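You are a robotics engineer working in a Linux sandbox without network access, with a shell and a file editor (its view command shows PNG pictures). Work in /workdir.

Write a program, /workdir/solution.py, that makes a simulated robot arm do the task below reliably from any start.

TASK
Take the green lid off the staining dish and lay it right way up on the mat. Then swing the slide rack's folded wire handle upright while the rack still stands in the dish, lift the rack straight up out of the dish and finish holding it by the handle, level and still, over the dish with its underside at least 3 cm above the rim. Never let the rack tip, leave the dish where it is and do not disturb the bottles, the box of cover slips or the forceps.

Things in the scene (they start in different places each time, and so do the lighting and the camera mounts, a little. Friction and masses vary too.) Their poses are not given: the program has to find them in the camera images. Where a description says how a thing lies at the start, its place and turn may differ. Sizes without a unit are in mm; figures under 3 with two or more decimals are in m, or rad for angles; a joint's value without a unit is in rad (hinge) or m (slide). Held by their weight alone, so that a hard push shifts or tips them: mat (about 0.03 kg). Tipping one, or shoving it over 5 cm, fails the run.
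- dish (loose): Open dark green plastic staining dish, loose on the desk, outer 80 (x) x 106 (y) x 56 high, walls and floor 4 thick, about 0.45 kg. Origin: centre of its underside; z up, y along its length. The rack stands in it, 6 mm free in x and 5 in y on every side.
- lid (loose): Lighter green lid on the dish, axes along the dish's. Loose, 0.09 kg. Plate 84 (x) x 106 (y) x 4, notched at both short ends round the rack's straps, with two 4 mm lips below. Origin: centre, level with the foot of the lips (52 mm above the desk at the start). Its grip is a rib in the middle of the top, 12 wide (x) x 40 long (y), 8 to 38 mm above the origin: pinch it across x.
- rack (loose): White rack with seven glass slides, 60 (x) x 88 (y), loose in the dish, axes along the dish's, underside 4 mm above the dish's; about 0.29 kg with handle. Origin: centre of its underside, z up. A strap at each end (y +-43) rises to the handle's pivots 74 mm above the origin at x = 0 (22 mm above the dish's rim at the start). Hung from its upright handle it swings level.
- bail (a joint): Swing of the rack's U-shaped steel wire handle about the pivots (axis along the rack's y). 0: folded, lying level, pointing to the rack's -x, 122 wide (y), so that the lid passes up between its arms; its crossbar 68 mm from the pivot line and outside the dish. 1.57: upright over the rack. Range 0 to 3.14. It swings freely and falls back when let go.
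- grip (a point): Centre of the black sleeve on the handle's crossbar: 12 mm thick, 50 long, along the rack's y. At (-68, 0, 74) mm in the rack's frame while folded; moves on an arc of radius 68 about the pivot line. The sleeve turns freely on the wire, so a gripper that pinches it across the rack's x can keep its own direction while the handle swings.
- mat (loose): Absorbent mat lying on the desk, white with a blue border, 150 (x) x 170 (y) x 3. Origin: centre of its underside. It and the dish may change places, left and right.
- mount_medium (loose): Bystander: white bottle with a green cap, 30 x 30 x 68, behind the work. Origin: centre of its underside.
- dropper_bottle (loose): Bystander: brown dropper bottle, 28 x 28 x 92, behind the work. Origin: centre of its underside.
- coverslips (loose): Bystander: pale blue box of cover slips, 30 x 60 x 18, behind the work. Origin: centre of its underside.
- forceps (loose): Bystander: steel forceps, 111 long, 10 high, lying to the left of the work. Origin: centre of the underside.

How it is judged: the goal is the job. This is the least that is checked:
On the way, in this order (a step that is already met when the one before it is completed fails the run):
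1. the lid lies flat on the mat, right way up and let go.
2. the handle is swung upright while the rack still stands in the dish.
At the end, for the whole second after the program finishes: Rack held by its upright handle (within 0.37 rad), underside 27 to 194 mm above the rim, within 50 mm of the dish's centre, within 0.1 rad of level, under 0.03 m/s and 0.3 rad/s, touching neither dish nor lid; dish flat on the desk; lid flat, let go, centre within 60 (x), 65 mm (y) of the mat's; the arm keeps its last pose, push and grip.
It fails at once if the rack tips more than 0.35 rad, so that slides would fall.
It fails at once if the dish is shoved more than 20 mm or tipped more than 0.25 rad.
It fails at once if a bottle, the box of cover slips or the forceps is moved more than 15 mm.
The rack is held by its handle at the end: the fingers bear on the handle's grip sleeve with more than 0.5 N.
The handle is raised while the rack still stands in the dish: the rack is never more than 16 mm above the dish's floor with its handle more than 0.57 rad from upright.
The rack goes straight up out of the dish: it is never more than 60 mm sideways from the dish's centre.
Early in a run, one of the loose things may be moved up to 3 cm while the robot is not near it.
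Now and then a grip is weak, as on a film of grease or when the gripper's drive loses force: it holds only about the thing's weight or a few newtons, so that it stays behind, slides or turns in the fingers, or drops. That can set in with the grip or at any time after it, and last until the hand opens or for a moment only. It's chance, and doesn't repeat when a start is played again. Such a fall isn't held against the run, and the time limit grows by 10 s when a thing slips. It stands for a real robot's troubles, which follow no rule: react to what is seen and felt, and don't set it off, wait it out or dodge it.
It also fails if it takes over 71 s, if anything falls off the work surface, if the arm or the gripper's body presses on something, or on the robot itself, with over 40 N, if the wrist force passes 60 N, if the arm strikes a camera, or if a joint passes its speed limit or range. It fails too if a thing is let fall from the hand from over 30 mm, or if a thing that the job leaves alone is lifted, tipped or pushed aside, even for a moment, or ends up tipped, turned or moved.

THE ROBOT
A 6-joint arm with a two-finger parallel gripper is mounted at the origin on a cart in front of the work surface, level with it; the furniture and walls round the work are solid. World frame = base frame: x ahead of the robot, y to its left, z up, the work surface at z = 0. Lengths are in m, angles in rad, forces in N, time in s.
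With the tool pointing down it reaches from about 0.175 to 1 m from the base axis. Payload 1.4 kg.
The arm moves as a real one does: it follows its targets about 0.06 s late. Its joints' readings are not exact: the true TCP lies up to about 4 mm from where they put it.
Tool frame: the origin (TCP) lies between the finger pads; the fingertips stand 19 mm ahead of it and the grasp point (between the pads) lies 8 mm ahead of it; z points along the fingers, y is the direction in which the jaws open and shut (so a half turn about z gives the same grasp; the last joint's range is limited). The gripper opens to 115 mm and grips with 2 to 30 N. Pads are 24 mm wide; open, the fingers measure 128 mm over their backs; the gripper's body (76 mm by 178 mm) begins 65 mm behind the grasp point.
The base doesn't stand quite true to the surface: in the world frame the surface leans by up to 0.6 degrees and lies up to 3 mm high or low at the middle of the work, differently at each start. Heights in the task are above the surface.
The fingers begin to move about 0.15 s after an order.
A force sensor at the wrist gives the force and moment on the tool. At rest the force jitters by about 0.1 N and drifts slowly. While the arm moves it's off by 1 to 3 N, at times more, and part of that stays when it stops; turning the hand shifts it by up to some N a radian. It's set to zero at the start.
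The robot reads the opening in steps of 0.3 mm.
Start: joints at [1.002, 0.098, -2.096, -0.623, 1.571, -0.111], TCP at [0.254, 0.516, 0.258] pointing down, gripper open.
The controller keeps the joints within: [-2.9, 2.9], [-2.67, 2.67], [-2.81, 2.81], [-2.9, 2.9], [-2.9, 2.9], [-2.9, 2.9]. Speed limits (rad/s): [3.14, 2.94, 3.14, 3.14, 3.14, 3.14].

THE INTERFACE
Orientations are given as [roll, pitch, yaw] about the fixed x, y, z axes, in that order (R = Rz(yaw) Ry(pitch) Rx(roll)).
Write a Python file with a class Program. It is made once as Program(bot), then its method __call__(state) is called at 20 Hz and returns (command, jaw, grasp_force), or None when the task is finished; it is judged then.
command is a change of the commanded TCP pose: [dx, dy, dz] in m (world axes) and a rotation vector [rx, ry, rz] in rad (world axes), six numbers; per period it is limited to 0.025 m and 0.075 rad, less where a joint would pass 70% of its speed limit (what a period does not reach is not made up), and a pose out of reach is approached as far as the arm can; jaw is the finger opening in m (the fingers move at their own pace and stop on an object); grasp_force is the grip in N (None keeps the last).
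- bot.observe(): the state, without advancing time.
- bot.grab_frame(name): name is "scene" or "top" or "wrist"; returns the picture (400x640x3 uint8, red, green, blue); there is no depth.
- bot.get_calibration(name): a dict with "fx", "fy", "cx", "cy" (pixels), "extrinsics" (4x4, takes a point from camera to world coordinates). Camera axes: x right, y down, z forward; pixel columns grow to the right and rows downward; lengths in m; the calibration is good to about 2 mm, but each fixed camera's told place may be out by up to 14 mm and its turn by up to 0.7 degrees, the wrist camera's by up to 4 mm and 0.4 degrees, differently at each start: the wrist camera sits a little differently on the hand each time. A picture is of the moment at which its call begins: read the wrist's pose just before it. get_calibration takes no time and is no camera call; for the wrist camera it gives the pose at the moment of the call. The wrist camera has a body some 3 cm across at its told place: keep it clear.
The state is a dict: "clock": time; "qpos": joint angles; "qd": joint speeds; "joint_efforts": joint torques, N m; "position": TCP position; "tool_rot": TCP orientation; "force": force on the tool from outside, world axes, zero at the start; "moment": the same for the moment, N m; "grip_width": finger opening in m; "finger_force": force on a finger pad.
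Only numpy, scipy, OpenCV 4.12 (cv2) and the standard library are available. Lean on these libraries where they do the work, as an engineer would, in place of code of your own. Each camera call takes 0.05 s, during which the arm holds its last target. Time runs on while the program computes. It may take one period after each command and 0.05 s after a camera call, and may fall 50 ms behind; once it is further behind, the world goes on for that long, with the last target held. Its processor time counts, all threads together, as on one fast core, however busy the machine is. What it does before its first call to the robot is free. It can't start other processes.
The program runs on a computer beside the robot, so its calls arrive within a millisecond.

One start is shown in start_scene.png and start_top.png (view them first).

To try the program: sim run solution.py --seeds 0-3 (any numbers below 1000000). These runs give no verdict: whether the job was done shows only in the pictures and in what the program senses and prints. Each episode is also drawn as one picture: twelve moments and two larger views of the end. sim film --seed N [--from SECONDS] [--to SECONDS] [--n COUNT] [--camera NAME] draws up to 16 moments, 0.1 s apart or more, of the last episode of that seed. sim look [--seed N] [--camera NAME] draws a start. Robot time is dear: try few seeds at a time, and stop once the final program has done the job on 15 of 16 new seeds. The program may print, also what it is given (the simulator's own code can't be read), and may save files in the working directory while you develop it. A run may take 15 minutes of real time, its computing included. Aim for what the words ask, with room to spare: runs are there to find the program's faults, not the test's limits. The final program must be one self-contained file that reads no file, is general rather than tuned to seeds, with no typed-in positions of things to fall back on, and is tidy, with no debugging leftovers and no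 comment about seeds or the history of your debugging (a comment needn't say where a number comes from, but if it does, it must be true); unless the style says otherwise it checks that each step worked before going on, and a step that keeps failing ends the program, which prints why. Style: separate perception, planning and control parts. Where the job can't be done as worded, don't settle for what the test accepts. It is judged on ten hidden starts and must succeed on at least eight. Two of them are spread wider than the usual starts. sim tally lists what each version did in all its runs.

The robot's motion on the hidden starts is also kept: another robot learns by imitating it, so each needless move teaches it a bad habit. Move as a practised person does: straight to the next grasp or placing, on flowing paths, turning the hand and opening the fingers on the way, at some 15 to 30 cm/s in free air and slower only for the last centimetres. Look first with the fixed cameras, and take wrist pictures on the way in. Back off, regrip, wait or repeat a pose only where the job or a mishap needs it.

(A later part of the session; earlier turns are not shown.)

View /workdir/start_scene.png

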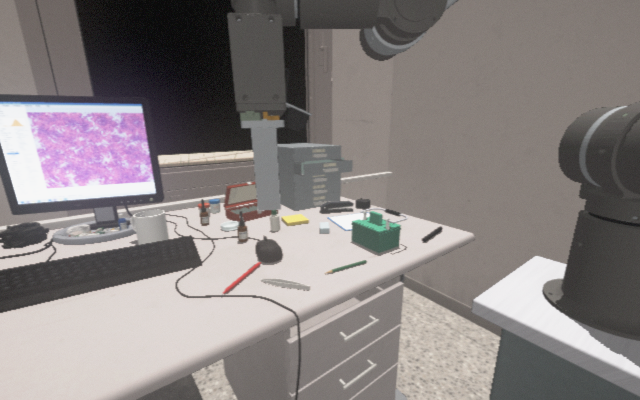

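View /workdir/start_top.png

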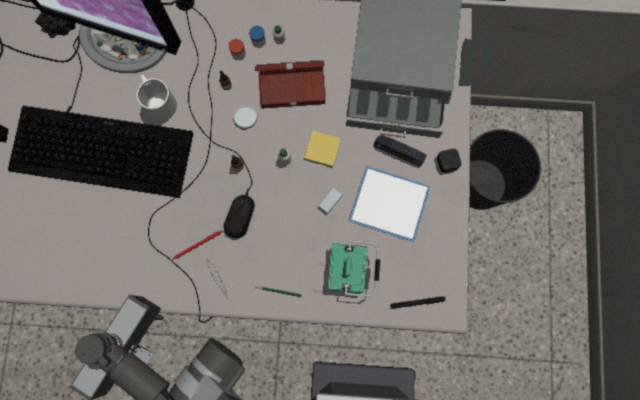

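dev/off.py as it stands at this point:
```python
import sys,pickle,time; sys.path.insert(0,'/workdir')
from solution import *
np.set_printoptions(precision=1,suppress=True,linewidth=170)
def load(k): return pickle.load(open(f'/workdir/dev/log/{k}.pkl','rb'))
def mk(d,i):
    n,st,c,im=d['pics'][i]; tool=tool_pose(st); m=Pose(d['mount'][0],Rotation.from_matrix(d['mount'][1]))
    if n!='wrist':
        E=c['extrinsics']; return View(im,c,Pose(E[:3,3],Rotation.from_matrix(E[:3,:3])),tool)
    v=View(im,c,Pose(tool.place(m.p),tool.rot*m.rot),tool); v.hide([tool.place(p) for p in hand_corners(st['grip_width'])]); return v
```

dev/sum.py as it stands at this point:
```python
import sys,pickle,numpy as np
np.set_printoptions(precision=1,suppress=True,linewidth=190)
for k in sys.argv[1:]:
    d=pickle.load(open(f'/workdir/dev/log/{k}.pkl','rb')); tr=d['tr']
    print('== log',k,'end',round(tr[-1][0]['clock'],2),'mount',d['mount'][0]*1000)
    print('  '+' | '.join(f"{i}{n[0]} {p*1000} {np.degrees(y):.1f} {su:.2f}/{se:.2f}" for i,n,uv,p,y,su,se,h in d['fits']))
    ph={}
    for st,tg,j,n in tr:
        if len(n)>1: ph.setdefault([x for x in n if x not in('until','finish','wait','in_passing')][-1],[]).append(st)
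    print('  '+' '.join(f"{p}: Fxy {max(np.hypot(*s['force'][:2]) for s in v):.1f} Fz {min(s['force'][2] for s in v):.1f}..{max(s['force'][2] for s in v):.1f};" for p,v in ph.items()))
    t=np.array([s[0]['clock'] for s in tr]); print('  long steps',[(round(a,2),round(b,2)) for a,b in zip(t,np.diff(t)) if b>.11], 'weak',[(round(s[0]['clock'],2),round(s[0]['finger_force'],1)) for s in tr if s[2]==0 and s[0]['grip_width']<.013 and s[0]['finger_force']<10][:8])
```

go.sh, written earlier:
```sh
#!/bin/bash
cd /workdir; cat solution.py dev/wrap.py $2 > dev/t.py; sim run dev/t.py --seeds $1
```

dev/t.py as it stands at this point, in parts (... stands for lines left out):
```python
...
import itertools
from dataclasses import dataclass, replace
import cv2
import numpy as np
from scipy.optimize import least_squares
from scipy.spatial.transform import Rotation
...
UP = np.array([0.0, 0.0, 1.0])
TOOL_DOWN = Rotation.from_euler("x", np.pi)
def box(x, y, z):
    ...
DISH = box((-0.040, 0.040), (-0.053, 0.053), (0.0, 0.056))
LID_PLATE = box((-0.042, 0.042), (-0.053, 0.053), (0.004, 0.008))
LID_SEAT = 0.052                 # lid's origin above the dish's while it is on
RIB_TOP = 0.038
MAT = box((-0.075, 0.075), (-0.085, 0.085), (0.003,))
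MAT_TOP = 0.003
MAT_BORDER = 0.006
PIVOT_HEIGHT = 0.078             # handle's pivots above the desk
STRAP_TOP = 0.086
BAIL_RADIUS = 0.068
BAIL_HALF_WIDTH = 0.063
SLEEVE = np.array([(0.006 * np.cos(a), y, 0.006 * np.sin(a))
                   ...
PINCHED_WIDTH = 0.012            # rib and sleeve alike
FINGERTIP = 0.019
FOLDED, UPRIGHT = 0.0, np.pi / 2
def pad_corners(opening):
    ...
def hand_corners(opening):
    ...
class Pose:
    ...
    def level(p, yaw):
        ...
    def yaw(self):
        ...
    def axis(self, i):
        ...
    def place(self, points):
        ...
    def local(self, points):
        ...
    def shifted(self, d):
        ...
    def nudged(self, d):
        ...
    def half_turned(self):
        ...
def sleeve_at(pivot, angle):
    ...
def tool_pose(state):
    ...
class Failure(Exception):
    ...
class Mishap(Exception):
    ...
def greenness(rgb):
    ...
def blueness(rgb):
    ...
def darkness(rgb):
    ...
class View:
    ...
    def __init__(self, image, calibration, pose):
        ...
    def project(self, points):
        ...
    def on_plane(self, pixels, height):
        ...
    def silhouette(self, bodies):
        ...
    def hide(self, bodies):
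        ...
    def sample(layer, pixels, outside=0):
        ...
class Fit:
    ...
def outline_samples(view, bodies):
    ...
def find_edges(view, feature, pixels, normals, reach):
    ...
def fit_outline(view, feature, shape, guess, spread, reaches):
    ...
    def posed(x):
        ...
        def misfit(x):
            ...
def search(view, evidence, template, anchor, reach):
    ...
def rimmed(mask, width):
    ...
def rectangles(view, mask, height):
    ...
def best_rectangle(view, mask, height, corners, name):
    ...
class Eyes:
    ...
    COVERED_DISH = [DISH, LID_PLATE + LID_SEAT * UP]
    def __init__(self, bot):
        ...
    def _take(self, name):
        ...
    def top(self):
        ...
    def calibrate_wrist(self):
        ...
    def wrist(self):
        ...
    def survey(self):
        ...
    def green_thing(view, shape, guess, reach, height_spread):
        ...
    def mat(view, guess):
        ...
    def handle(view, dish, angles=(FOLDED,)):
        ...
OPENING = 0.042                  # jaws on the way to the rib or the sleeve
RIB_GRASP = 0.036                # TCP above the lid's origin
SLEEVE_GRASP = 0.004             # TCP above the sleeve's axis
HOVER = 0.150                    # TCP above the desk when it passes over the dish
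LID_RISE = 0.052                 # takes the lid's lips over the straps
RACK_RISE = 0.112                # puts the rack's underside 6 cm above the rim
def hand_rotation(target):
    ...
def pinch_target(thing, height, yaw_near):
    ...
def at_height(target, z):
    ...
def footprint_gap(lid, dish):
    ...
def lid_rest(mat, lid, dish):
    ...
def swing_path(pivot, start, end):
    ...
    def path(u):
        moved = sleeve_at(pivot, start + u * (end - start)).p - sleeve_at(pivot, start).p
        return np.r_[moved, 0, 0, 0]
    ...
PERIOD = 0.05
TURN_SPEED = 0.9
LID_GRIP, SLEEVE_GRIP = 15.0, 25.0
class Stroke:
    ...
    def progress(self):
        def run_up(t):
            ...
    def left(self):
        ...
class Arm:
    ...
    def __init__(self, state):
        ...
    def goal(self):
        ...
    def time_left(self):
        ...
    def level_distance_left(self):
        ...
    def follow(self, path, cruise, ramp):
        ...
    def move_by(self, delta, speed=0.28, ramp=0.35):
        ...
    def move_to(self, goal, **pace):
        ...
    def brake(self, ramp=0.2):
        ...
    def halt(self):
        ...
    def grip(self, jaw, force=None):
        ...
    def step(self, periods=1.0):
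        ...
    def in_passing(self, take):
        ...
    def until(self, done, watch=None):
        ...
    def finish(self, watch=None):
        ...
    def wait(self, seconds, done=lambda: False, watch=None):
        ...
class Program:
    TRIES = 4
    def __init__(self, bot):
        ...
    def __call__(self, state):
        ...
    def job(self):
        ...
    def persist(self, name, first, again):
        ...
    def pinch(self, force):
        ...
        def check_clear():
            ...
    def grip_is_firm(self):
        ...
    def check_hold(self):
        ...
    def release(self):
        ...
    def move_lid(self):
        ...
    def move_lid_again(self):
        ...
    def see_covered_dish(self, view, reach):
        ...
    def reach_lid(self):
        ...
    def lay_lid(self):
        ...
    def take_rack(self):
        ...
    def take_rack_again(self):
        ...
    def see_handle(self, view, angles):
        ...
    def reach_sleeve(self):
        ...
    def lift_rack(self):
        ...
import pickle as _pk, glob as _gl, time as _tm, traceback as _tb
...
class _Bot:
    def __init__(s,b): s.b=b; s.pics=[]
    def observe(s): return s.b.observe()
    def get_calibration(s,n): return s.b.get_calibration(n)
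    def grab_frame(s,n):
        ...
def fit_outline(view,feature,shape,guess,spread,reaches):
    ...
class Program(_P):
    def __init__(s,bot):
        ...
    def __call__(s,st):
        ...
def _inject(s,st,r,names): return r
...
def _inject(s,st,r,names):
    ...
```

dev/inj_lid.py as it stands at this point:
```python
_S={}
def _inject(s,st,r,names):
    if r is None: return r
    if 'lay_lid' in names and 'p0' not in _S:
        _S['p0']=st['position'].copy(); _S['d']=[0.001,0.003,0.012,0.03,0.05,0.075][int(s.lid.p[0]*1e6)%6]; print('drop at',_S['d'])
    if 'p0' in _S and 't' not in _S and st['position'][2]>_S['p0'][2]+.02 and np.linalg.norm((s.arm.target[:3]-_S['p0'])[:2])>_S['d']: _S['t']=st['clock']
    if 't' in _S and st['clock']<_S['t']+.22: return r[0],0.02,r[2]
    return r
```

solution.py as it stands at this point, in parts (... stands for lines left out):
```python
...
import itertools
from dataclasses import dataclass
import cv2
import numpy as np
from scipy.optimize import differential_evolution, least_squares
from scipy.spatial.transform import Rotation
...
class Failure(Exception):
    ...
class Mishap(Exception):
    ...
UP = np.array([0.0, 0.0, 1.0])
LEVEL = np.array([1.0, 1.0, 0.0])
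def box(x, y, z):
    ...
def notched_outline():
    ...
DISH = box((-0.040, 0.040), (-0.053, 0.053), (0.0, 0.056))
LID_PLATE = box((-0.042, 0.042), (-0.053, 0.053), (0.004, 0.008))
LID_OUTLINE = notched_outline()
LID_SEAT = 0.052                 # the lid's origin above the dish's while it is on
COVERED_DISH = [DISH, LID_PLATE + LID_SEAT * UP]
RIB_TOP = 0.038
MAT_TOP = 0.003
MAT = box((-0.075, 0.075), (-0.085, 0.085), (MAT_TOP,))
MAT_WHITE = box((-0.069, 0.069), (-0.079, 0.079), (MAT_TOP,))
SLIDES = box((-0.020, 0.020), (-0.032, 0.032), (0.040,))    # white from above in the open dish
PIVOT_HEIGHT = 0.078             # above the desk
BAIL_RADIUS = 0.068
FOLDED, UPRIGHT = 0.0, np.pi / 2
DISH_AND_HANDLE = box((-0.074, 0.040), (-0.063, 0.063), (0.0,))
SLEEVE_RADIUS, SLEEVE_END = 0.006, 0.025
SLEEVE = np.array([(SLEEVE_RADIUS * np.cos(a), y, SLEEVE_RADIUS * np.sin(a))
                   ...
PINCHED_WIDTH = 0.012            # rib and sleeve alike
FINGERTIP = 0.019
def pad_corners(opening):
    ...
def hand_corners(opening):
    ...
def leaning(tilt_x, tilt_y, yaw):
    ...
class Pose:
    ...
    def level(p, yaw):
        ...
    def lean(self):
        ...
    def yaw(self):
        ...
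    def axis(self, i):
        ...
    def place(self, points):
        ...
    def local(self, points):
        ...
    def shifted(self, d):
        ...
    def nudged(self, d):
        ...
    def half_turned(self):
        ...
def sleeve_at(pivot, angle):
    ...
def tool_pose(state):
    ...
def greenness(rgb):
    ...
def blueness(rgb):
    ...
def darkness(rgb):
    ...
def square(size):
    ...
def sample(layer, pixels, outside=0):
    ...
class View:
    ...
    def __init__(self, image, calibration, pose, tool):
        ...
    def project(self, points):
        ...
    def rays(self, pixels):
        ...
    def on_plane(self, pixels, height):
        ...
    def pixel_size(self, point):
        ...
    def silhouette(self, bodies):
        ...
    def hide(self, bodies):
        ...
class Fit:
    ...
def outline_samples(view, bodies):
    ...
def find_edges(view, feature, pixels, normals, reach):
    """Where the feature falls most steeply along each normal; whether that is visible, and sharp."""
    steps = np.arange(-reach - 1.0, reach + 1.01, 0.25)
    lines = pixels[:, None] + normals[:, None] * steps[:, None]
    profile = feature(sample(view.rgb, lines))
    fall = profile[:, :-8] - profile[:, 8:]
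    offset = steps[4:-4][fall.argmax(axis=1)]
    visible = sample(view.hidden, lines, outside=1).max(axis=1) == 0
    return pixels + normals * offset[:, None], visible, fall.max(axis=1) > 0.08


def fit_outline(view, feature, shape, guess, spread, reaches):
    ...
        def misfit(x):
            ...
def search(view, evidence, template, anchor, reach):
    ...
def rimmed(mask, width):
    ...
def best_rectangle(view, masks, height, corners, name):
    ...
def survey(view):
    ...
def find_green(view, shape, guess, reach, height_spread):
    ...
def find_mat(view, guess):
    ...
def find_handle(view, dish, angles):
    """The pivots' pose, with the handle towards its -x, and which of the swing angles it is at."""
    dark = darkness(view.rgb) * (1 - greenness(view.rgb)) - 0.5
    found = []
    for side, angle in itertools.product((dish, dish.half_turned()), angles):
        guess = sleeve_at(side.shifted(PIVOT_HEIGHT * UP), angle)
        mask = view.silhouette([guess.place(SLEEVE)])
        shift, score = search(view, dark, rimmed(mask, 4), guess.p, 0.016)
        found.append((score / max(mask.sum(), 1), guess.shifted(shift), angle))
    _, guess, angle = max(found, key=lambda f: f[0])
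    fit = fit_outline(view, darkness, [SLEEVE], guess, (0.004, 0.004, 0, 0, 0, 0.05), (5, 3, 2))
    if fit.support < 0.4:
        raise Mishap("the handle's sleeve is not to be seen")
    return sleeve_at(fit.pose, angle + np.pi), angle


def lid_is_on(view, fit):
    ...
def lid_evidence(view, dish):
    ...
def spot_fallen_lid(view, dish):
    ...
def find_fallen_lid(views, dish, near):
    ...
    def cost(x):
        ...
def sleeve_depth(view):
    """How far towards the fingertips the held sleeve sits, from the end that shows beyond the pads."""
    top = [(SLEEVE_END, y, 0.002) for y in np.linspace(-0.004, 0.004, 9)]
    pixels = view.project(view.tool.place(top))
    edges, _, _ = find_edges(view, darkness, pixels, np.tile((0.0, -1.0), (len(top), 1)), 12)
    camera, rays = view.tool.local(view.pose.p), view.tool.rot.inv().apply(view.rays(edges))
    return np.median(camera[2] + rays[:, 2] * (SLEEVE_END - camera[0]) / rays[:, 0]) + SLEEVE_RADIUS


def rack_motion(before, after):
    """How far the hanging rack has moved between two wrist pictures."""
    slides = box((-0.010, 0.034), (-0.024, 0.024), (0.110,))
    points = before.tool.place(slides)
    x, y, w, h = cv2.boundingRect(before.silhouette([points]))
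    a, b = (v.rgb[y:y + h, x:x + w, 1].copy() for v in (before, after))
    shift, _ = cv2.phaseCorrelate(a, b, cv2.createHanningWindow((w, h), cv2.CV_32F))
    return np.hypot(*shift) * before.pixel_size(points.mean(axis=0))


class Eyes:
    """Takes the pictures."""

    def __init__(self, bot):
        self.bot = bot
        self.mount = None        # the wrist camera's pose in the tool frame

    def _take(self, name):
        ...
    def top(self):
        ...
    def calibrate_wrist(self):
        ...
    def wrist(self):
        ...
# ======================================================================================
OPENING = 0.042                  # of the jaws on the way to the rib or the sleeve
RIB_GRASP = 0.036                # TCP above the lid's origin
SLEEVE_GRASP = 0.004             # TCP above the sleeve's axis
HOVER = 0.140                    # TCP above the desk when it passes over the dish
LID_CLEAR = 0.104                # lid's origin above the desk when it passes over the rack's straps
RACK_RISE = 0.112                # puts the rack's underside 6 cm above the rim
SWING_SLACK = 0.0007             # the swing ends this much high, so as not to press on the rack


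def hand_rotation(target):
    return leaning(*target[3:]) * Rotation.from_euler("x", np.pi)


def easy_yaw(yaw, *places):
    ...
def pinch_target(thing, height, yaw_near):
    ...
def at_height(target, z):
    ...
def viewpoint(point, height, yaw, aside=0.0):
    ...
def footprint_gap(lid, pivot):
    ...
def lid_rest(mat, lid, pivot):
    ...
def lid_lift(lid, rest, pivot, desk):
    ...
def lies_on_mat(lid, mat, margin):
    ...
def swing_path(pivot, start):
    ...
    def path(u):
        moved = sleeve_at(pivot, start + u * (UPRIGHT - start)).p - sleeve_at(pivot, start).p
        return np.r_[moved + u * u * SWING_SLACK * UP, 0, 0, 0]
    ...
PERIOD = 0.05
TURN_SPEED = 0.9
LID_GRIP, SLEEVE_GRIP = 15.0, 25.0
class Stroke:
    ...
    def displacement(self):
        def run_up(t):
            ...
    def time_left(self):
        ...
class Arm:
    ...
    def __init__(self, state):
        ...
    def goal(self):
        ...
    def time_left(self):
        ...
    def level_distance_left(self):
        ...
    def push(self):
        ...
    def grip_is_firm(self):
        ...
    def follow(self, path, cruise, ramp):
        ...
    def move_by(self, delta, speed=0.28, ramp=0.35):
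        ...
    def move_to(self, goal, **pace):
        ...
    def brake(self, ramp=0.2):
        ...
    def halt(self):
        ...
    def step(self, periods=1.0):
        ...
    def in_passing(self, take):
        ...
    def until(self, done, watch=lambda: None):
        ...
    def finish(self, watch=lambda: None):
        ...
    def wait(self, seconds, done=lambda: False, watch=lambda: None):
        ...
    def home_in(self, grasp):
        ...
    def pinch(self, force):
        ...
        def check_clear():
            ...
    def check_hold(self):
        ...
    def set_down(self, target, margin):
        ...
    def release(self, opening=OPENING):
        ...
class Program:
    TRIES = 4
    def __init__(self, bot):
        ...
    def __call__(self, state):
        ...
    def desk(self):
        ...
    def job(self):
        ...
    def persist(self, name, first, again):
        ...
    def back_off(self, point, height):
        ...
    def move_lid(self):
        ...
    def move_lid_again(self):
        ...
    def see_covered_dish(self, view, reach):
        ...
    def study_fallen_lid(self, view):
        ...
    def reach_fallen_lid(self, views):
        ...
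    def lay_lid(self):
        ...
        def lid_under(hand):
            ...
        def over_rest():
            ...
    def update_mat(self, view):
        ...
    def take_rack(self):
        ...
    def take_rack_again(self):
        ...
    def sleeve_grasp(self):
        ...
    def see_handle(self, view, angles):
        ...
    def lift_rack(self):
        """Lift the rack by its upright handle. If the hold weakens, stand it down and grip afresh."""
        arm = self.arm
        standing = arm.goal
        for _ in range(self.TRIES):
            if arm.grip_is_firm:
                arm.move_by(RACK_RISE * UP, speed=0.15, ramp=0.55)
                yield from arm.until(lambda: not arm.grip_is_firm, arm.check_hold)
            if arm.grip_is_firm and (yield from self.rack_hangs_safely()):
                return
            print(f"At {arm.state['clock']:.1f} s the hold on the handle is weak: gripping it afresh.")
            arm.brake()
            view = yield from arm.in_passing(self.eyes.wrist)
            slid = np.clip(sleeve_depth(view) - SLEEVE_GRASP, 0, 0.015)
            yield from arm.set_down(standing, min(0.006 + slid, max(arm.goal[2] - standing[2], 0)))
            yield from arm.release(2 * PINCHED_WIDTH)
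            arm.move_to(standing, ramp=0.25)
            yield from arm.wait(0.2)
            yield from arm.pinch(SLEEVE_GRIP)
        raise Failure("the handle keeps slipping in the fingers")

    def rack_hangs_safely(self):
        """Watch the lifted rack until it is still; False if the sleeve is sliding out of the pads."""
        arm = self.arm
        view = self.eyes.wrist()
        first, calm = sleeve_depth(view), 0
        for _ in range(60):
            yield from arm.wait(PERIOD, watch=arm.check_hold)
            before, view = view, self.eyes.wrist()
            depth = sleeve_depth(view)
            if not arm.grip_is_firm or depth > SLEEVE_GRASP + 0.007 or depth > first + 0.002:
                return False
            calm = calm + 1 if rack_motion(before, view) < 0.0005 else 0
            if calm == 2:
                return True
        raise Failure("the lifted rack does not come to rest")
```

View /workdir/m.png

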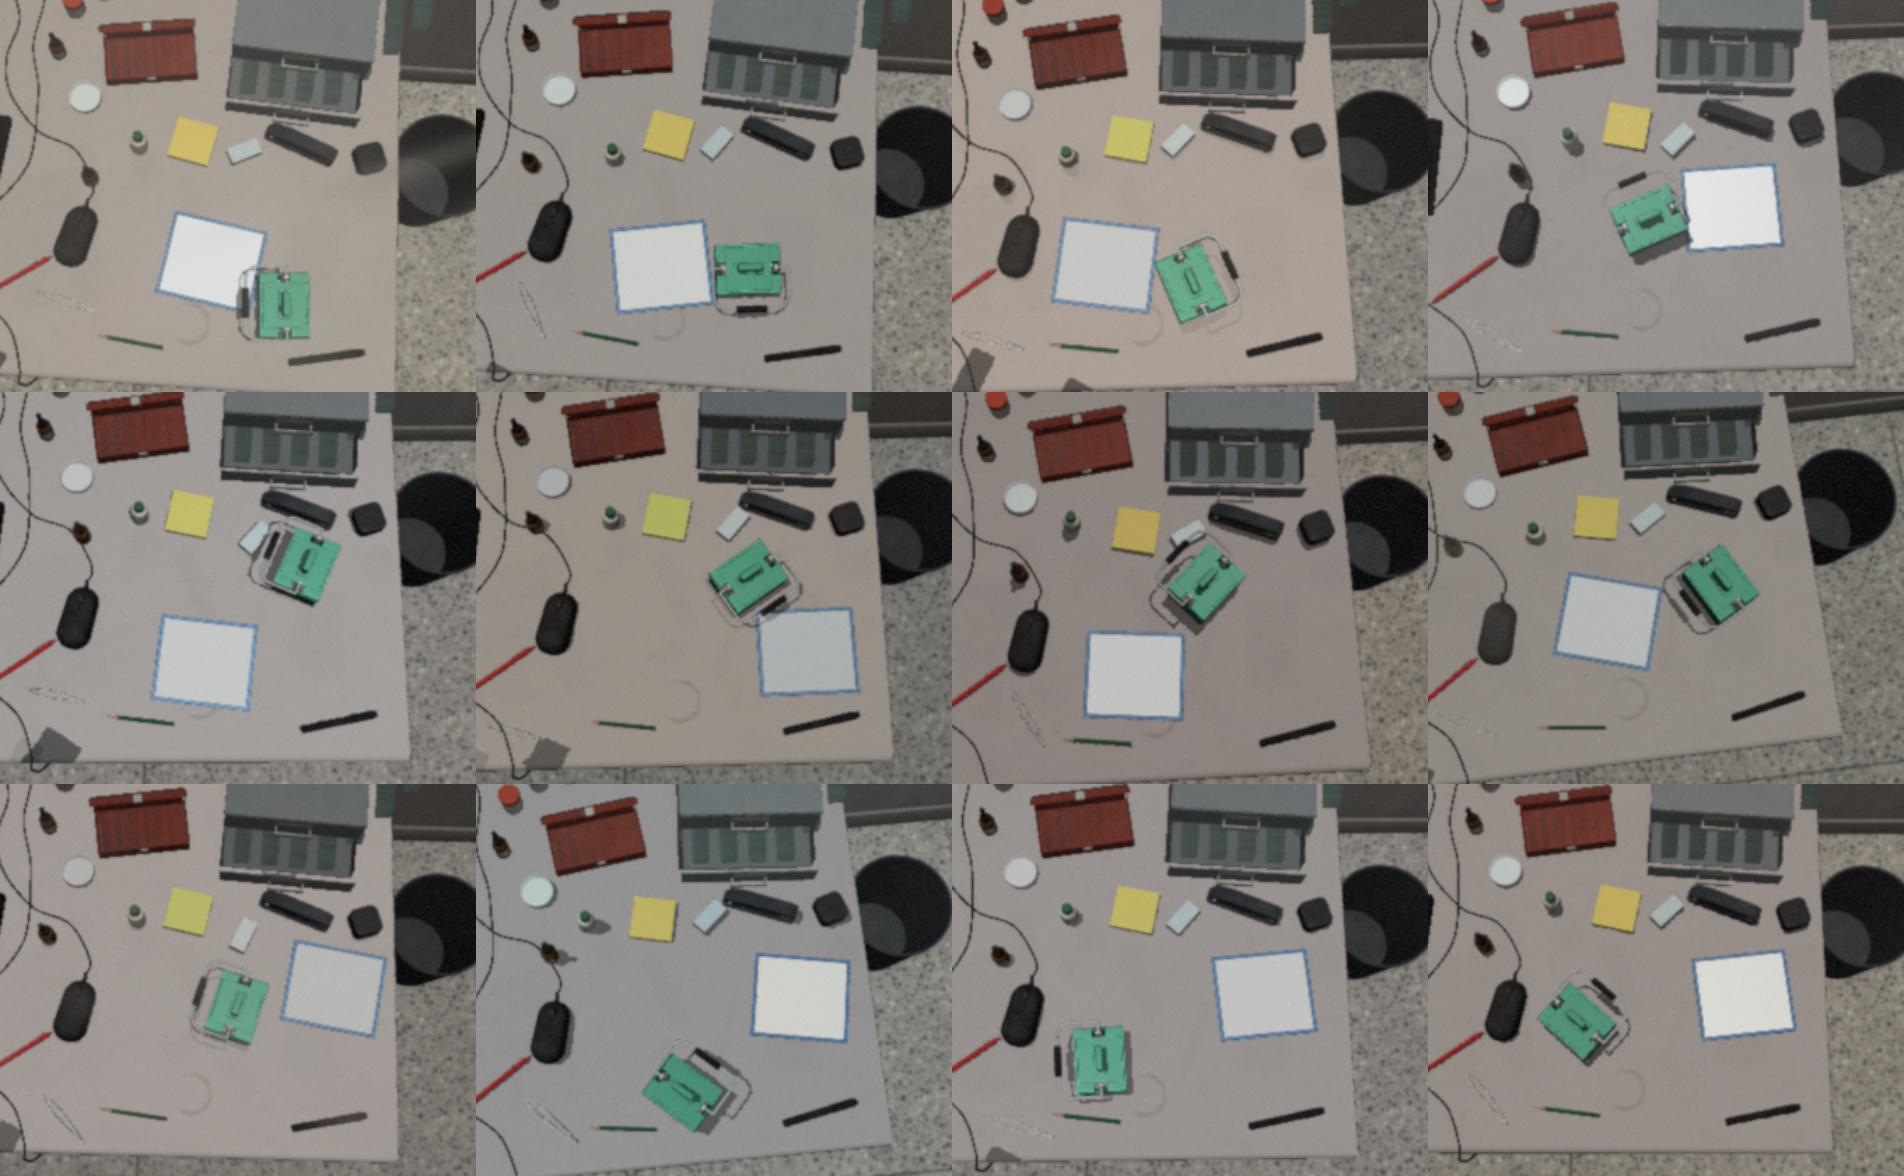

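```bash
cd /workdir; ls pics | grep look | sed 's/[^0-9]//g' | sort -n | head -1; python3 - <<'E'
s=open('solution.py').read()
def rep(a,b):
    global s
    assert s.count(a)==1,a
    s=s.replace(a,b)
rep('''    """How far towards the fingertips the held sleeve sits, from the end that shows beyond the pads."""
    top = [(SLEEVE_END, y, 0.002) for y in np.linspace(-0.004, 0.004, 9)]
    pixels = view.project(view.tool.place(top))
    edges, _, _ = find_edges(view, darkness, pixels, np.tile((0.0, -1.0), (len(top), 1)), 12)
''','''    """Tool z of the place where the wire enters the held sleeve; it grows if the sleeve slides."""
    entry = [(SLEEVE_END, y, 0.006) for y in np.linspace(-0.001, 0.001, 5)]
    pixels = view.project(view.tool.place(entry))
    edges, _, _ = find_edges(view, darkness, pixels, np.tile((0.0, -1.0), (len(entry), 1)), 10)
''')
rep("    return np.median(camera[2] + rays[:, 2] * (SLEEVE_END - camera[0]) / rays[:, 0]) + SLEEVE_RADIUS","    return np.median(camera[2] + rays[:, 2] * (SLEEVE_END - camera[0]) / rays[:, 0])")
rep('''        for _ in range(self.TRIES):
            if arm.grip_is_firm:
''','''        for _ in range(self.TRIES):
            gripped = sleeve_depth(self.eyes.wrist())
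            if arm.grip_is_firm:
''')
rep("self.rack_hangs_safely())","self.rack_hangs_safely(gripped))")
rep("sleeve_depth(view) - SLEEVE_GRASP, 0, 0.015)","sleeve_depth(view) - gripped, 0, 0.015)")
rep("def rack_hangs_safely(self):","def rack_hangs_safely(self, gripped):")
rep("depth > SLEEVE_GRASP + 0.007 or depth > first + 0.002","depth > gripped + 0.005 or depth > first + 0.0015")
rep('''        found.append((score / max(mask.sum(), 1), guess.shifted(shift), angle))
    _, guess, angle = max(found, key=lambda f: f[0])
    fit = fit_outline(view, darkness, [SLEEVE], guess, (0.004, 0.004, 0, 0, 0, 0.05), (5, 3, 2))
    if fit.support < 0.4:
        raise Mishap("the handle's sleeve is not to be seen")
    return sleeve_at(fit.pose, angle + np.pi), angle
''','''        found.append((score / max(mask.sum(), 1), guess, shift, angle))
    score, guess, shift, angle = max(found, key=lambda f: f[0])
    if score < 0.1:
        raise Mishap("the handle's sleeve is not to be seen")
    fit = fit_outline(view, darkness, [SLEEVE], guess.shifted(shift), (0.004, 0.004, 0, 0, 0, 0.05), (5, 3, 2))
    sleeve = fit.pose if fit.support > 0.45 else guess    # against a black thing, go by the dish
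    return sleeve_at(sleeve, angle + np.pi), angle
''')
open('solution.py','w').write(s)
E
cd dev; python3 - <<'E'
from off import *
import solution
sr=solution.search
def search(v,e,t,a,r):
    o=sr(v,e,t,a,r); print('%.2f'%(o[1]/max(1,(cv2.dilate((t>0).astype(np.uint8),square(1))).sum())),end=' '); return o
solution.search=search
for k in range(1,9):
    d=load(k); V=[mk(d,i) for i in range(-5,0)]
    print(k,np.array([sleeve_depth(v) for v in V])*1000,end='  ')
    for i in (3,6):
        f=[f for f in d['fits'] if f[0]==i and f[1]=='greenness'][0]; p,a=find_handle(mk(d,i),Pose.level(f[3],f[4]),(FOLDED,UPRIGHT)); print(a,'|',end=' ')
    print()
E
```

```text
17
1 [2.4 2.4 2.4 2.4 2.4]  0.10 0.11 0.52 0.11 0.0 | 0.09 0.08 0.37 0.08 0.0 | 
2 [0.2 0.2 0.2 0.2 0.2]  0.12 0.13 0.68 0.13 0.0 | 0.09 0.07 0.40 0.07 0.0 | 
3 [2.1 2.1 2.1 2.1 2.1]  0.43 0.10 0.11 0.10 0.0 | 0.40 0.06 0.12 0.06 0.0 | 
4 [2.5 2.5 2.5 2.5 2.5]  0.11 0.12 0.57 0.12 0.0 | 0.11 0.10 0.46 0.10 0.0 | 
5 [0.7 0.7 0.7 0.7 0.7]  0.66 0.10 0.11 0.10 0.0 | 0.60 0.08 0.09 0.08 0.0 | 
6 [1.6 1.6 1.6 1.6 1.6]  0.62 0.10 0.11 0.10 0.0 | 0.56 0.06 0.10 0.06 0.0 | 
7 [0.9 2.  0.9 2.  2. ]  0.12 0.12 0.63 0.12 0.0 | 0.11 0.10 0.62 0.10 0.0 | 
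8 [2.1 2.1 2.1 2.1 2.1]  0.70 0.12 0.12 0.12 0.0 | 0.74 0.09 0.08 0.09 0.0 |
```

```bash
cd /workdir; python3 - <<'E'
s=open('solution.py').read()
def rep(a,b):
    global s
    assert s.count(a)==1,a
    s=s.replace(a,b)
rep('''    offset = steps[4:-4][fall.argmax(axis=1)]
''','''    places, steepest = steps[4:-4], fall.max(axis=1, keepdims=True)
    near_peak = np.abs(places - places[fall.argmax(axis=1), None]) <= 1.5
    weight = near_peak * (np.maximum(fall - 0.5 * steepest, 0) + 1e-9)
    offset = weight @ places / weight.sum(axis=1)
''')
rep("visible, fall.max(axis=1) > 0.08","visible, steepest[:, 0] > 0.08")
rep("score < 0.1:","score < 0.12:")
open('solution.py','w').write(s)
E
(cd dev; python3 - <<'E'
from off import *
for k in range(1,9):
    d=load(k); V=[mk(d,i) for i in range(-5,0)]
    print(k,np.array([sleeve_depth(v) for v in V])*1000)
E
); sed -i 's/in_passing/in_passing'"','"'wait/' dev/sum.py; for s in 173 188 102 157; do dev/go.sh $s | grep -v drawn; done; python3 dev/sum.py 15 16 17 18
```

```text
1 [2.6 2.6 2.6 2.6 2.6]
2 [0.3 0.3 0.3 0.3 0.4]
3 [2.4 2.4 2.4 2.3 2.4]
4 [3.  3.  3.1 3.1 3. ]
5 [1.1 1.1 1.1 1.1 1.2]
6 [1.8 1.8 2.  2.  2. ]
7 [1.5 1.6 1.5 1.6 1.6]
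8 [1.8 1.8 1.9 1.8 1.9]
seed 173: ran (12.0 s)
  peaks (forces smoothed over 0.04 s; joint_speed as a share of its limit): {'wrist_N': 9.65, 'joint_speed': 0.28}
  printed:
    Done: the lid lies on the mat and the rack hangs by its handle over the dish.
    log 15 d-2.1 d-1.9 d-2.0 m0.12 d-1.9 m0.05
1 run
seed 188: ran (12.95 s)
  peaks (forces smoothed over 0.04 s; joint_speed as a share of its limit): {'wrist_N': 12.36, 'joint_speed': 0.29}
  printed:
    Done: the lid lies on the mat and the rack hangs by its handle over the dish.
    log 16 d1.7 d1.9 d1.8 m0.07 d1.8 m0.07
1 run
seed 102: ran (12.0 s)
  peaks (forces smoothed over 0.04 s; joint_speed as a share of its limit): {'wrist_N': 7.42, 'joint_speed': 0.41}
  printed:
    Done: the lid lies on the mat and the rack hangs by its handle over the dish.
    log 17 d3.2 d2.9 d2.9 m0.35 d2.8 m0.21
1 run
seed 157: ran (12.1 s)
  peaks (forces smoothed over 0.04 s; joint_speed as a share of its limit): {'wrist_N': 7.14, 'joint_speed': 0.27}
  printed:
    Done: the lid lies on the mat and the rack hangs by its handle over the dish.
    log 18 d0.1 d0.1 d0.1 m0.38 d0.1 m0.42
1 run
== log 15 end 10.65 mount [  74.6    6.7 -130.1]
  0g [453.8   9.3   0. ] 93.5 1.00/1.00 | 1d [255.3 514.2 257. ] 63.8 0.99/1.00 | 2g [462.4  11.7  -0.4] 93.4 0.79/1.00 | 2b [533.4 138.9  -0.4] 170.8 0.96/0.78 | 3g [459.6  12.   -0.2] 93.8 0.84/0.74 | 3d [455.5  80.1  77.8] -86.1 0.86/0.97 | 4g [479.3  47.8 104.7] 93.8 0.76/0.73 | 4b [532.7 139.2  -0.2] 170.8 0.93/0.79 | 5g [541.  152.5   4. ] 93.7 0.85/0.72 | 6g [456.3  11.1  -0.2] 93.5 0.75/0.77 | 6d [456.2  79.3  77.8] -86.3 0.83/1.00
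  move_lid: Fxy 2.5 Fz -0.7..1.4; pinch: Fxy 1.4 Fz -0.7..0.9; lay_lid: Fxy 2.9 Fz -1.9..0.7; set_down: Fxy 1.3 Fz -2.0..-0.0; release: Fxy 2.6 Fz -1.0..11.5; take_rack: Fxy 1.8 Fz -2.2..1.1; lift_rack: Fxy 1.1 Fz -4.2..-0.7; rack_hangs_safely: Fxy 0.5 Fz -3.3..-3.2;
  long steps [(np.float64(0.0), np.float64(0.15))] weak []
== log 16 end 11.6 mount [  71.9    7.6 -129.9]
  0g [635.5 -26.7   0. ] 65.7 0.87/1.00 | 1d [255.6 516.8 256.8] 63.8 1.00/1.00 | 2g [646.  -15.6   1.1] 66.4 0.96/1.00 | 2b [483.1 160.    1.1] 173.3 1.00/0.78 | 3g [645.  -15.6  -0.4] 66.4 0.87/0.75 | 3d [671.9  47.5  77.6] -113.1 0.88/0.94 | 4g [568.6  67.  102.6] 66.4 0.87/0.72 | 4b [456.3 170.2  -0.4] 173.4 1.00/0.17 | 5b [449.  157.3  -0. ] 172.5 0.77/1.00 | 6g [461.2 170.3   5.2] 66.4 0.85/0.72 | 7g [647.2 -17.2  -0.4] 66.3 0.81/0.90 | 7d [672.1  46.7  77.6] -113.7 0.94/1.00
  move_lid: Fxy 2.2 Fz -0.8..1.1; pinch: Fxy 1.5 Fz -0.3..1.2; lay_lid: Fxy 2.1 Fz -1.7..0.4; update_mat: Fxy 3.2 Fz -1.3..-0.5; set_down: Fxy 2.6 Fz -1.7..0.4; release: Fxy 3.4 Fz -0.9..13.5; take_rack: Fxy 2.1 Fz -2.6..2.0; lift_rack: Fxy 1.3 Fz -3.2..-1.6; rack_hangs_safely: Fxy 0.6 Fz -2.7..-2.4;
  long steps [(np.float64(0.0), np.float64(0.15))] weak []
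== log 17 end 10.65 mount [  71.4    8.3 -134.6]
  0g [585.8 161.    0. ] 21.7 1.00/1.00 | 1d [255.4 518.5 253.1] 63.9 1.00/1.00 | 2g [572.6 153.1  -3.5] 21.5 0.94/0.71 | 2b [575.8   2.8  -3.5] 2.6 0.70/0.31 | 3g [571.6 153.8  -1.8] 21.8 0.87/0.76 | 3d [636.  179.1  76.2] -157.9 0.88/1.00 | 4g [577.2 137.6 105.6] 22.0 0.74/0.71 | 4b [575.6   2.8  -1.8] 2.5 1.00/0.17 | 5b [587.4   8.9  -0. ] 2.4 0.61/1.00 | 6g [575.1   1.2   0.3] 21.7 0.86/0.70 | 7g [571.  154.9  -1.8] 21.8 0.93/0.88 | 7d [635.2 178.8  76.2] -158.5 0.88/1.00
  move_lid: Fxy 2.3 Fz -1.2..1.2; pinch: Fxy 0.8 Fz -0.9..0.8; lay_lid: Fxy 3.0 Fz -2.0..0.2; update_mat: Fxy 2.5 Fz -1.3..-0.8; set_down: Fxy 1.6 Fz -2.3..-0.0; release: Fxy 2.1 Fz 1.0..9.1; take_rack: Fxy 2.0 Fz -3.5..0.8; lift_rack: Fxy 0.9 Fz -4.6..-2.8; rack_hangs_safely: Fxy 0.3 Fz -3.8..-3.5;
  long steps [(np.float64(0.0), np.float64(0.15))] weak []
== log 18 end 10.75 mount [  73.3    9.4 -131.3]
  0g [426.1 141.5   0. ] 137.9 0.96/1.00 | 1d [252.8 517.6 255.5] 63.6 0.99/1.00 | 2g [432.3 161.7  -6.2] 138.0 0.85/0.79 | 2b [585.6 -65.9  -6.2] 169.8 0.58/0.83 | 3g [431.  163.2  -2.2] 138.3 0.87/0.75 | 3d [480.7 117.   75.8] 138.5 0.86/1.00 | 4g [515.7  35.9 101.5] 138.4 0.87/0.72 | 4b [592.9 -92.1  -2.2] 170.0 0.65/0.69 | 5g [593.9 -92.4   3.1] 138.3 0.85/0.72 | 6g [430.6 163.2  -2.2] 138.6 0.90/0.83 | 6d [479.6 117.3  75.8] 138.5 0.86/1.00
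  move_lid: Fxy 2.2 Fz -0.6..0.8; pinch: Fxy 1.0 Fz -0.5..0.9; lay_lid: Fxy 1.2 Fz -2.1..0.5; set_down: Fxy 1.7 Fz -1.6..-0.2; release: Fxy 1.7 Fz -1.1..7.2; take_rack: Fxy 1.9 Fz -3.0..1.2; lift_rack: Fxy 0.9 Fz -4.0..-2.4; rack_hangs_safely: Fxy 0.2 Fz -3.4..-3.2;
  long steps [(np.float64(0.0), np.float64(0.15))] weak []
```

```bash
cd /workdir; python3 - <<'E'
s=open('solution.py').read()
def rep(a,b):
    global s
    assert s.count(a)==1,a
    s=s.replace(a,b)
rep("SWING_SLACK = 0.0007             # the swing ends this much high, so as not to press on the rack\n","")
rep("np.r_[moved + u * u * SWING_SLACK * UP, 0, 0, 0]","np.r_[moved, 0, 0, 0]")
a=s.index("    slides = box((-0.010"); b=s.index("class Eyes")
s=s[:a]+'''    slides = before.tool.place((0.015, 0, 0.110))
    size = (48, 48)
    a, b = (cv2.getRectSubPix(v.rgb[..., 1].copy(), size, tuple(before.project(slides).round()))
            for v in (before, after))
    shift, _ = cv2.phaseCorrelate(a, b, cv2.createHanningWindow(size, cv2.CV_32F))
    return np.hypot(*shift) * before.pixel_size(slides)


'''+s[b:]
rep("< 0.0005 else","< 0.0006 else")
open('solution.py','w').write(s)
E
(cd dev; python3 - <<'E'
from off import *
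for k in [1,2,3,4,5,6,7,8,15,16,17,18]:
    d=load(k); V=[mk(d,i) for i in range(-3,0)]
    print(k,np.round([rack_motion(a,b)*1000 for a,b in zip(V,V[1:])],2).tolist(),end='; ')
E
); sed -i 's/\[0.001,0.003,0.012,0.03,0.05,0.075\]/[0.0002,0.0005,0.001,0.003,0.006,0.012]/; s/+.22: return r\[0\],0.02/+.12: return r[0],0.018/' dev/inj_lid.py; dev/go.sh 9-14 dev/inj_lid.py | grep -v drawn
```

```text
1 [0.17, 0.19]; 2 [0.09, 0.14]; 3 [0.05, 0.12]; 4 [0.05, 0.04]; 5 [0.1, 0.02]; 6 [0.07, 0.06]; 7 [0.08, 0.06]; 8 [0.03, 0.1]; 15 [0.06, 0.04]; 16 [0.04, 0.13]; 17 [0.44, 0.04]; 18 [0.24, 0.33]; seed 9: ran (20.9 s, 0.55 s of it while the program computed)
  peaks (forces smoothed over 0.04 s; joint_speed as a share of its limit): {'wrist_N': 46.95, 'joint_speed': 0.47}
  printed:
    drop at 0.012
    At 4.2 s, while laying the lid on the mat: it slipped out of the fingers.
    At 7.2 s, while laying the lid on the mat: the fingers ran into something.
      fallen [497.0842  98.9057  67.756 ] [-10.028  -21.1383] 79.59543203471469
      fallen [497.0854  98.8747  68.0041] [-10.0027 -20.989 ] 79.6818934061243
    At 16.6 s, while lifting the rack: the open dish is not to be seen.
    At 17.9 s, while lifting the rack: the open dish is not to be seen.
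    At 18.6 s, while lifting the rack: the open dish is not to be seen.
    At 19.4 s, while lifting the rack: the open dish is not to be seen.
    Stopped: lifting the rack went wrong 4 times.
    log 22 
seed 10: ran (19.29 s, 0.54 s of it while the program computed)
  peaks (forces smoothed over 0.04 s; joint_speed as a share of its limit): {'wrist_N': 4.62, 'joint_speed': 0.25}
  printed:
    drop at 0.006
    At 4.0 s, while laying the lid on the mat: it slipped out of the fingers.
      fallen [506.8403  28.6236   1.1604] [ 0.5788 -2.0559] 101.79508601462734
      fallen [506.7385  28.537    1.1948] [-0.4146 -1.6136] 101.7582295096225
    Done: the lid lies on the mat and the rack hangs by its handle over the dish.
    log 19 d1.4 d1.7 d1.7 m0.06 d1.6 m0.14
seed 11: ran (18.95 s)
  peaks (forces smoothed over 0.04 s; joint_speed as a share of its limit): {'wrist_N': 50.09, 'joint_speed': 0.58}
  printed:
    drop at 0.001
    At 4.5 s, while laying the lid on the mat: it slipped out of the fingers.
    At 7.5 s, while laying the lid on the mat: the fingers ran into something.
    Done: the lid lies on the mat and the rack hangs by its handle over the dish.
    log 21 d5.0 d4.9 d4.9 m0.13 d4.8 m0.13
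seed 12: ran (19.52 s, 0.62 s of it while the program computed)
  peaks (forces smoothed over 0.04 s; joint_speed as a share of its limit): {'wrist_N': 5.33, 'joint_speed': 0.48}
  printed:
    drop at 0.006
    At 3.5 s, while laying the lid on the mat: it slipped out of the fingers.
      fallen [495.4843 262.3558  70.9572] [-17.643    3.1035] -169.0427679114462
      fallen [495.5368 262.1628  70.9251] [-16.861    1.6324] 10.88590059614474
    Done: the lid lies on the mat and the rack hangs by its handle over the dish.
    log 20 d2.6 d2.5 d2.6 m0.07 d2.6 m0.03
seed 13: ran (9.22 s, 0.27 s of it while the program computed)
  peaks (forces smoothed over 0.04 s; joint_speed as a share of its limit): {'wrist_N': 2.55, 'joint_speed': 0.23}
  printed:
    drop at 0.006
    At 4.4 s, while laying the lid on the mat: it slipped out of the fingers.
      fallen [665.8647 136.4372  26.9453] [-32.2615  21.2516] 58.10684773691929
    Stopped: the lid has fallen upside down, and this program cannot turn it over.
    log 23 
seed 14: ran (16.55 s)
  peaks (forces smoothed over 0.04 s; joint_speed as a share of its limit): {'wrist_N': 7.54, 'joint_speed': 0.26}
  printed:
    drop at 0.0002
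    At 3.9 s, while laying the lid on the mat: it slipped out of the fingers.
    Done: the lid lies on the mat and the rack hangs by its handle over the dish.
    log 24 d1.0 d1.3 d1.2 m0.42 d1.3 m0.67 d1.3 m0.06 d1.2 m0.07
6 run
```

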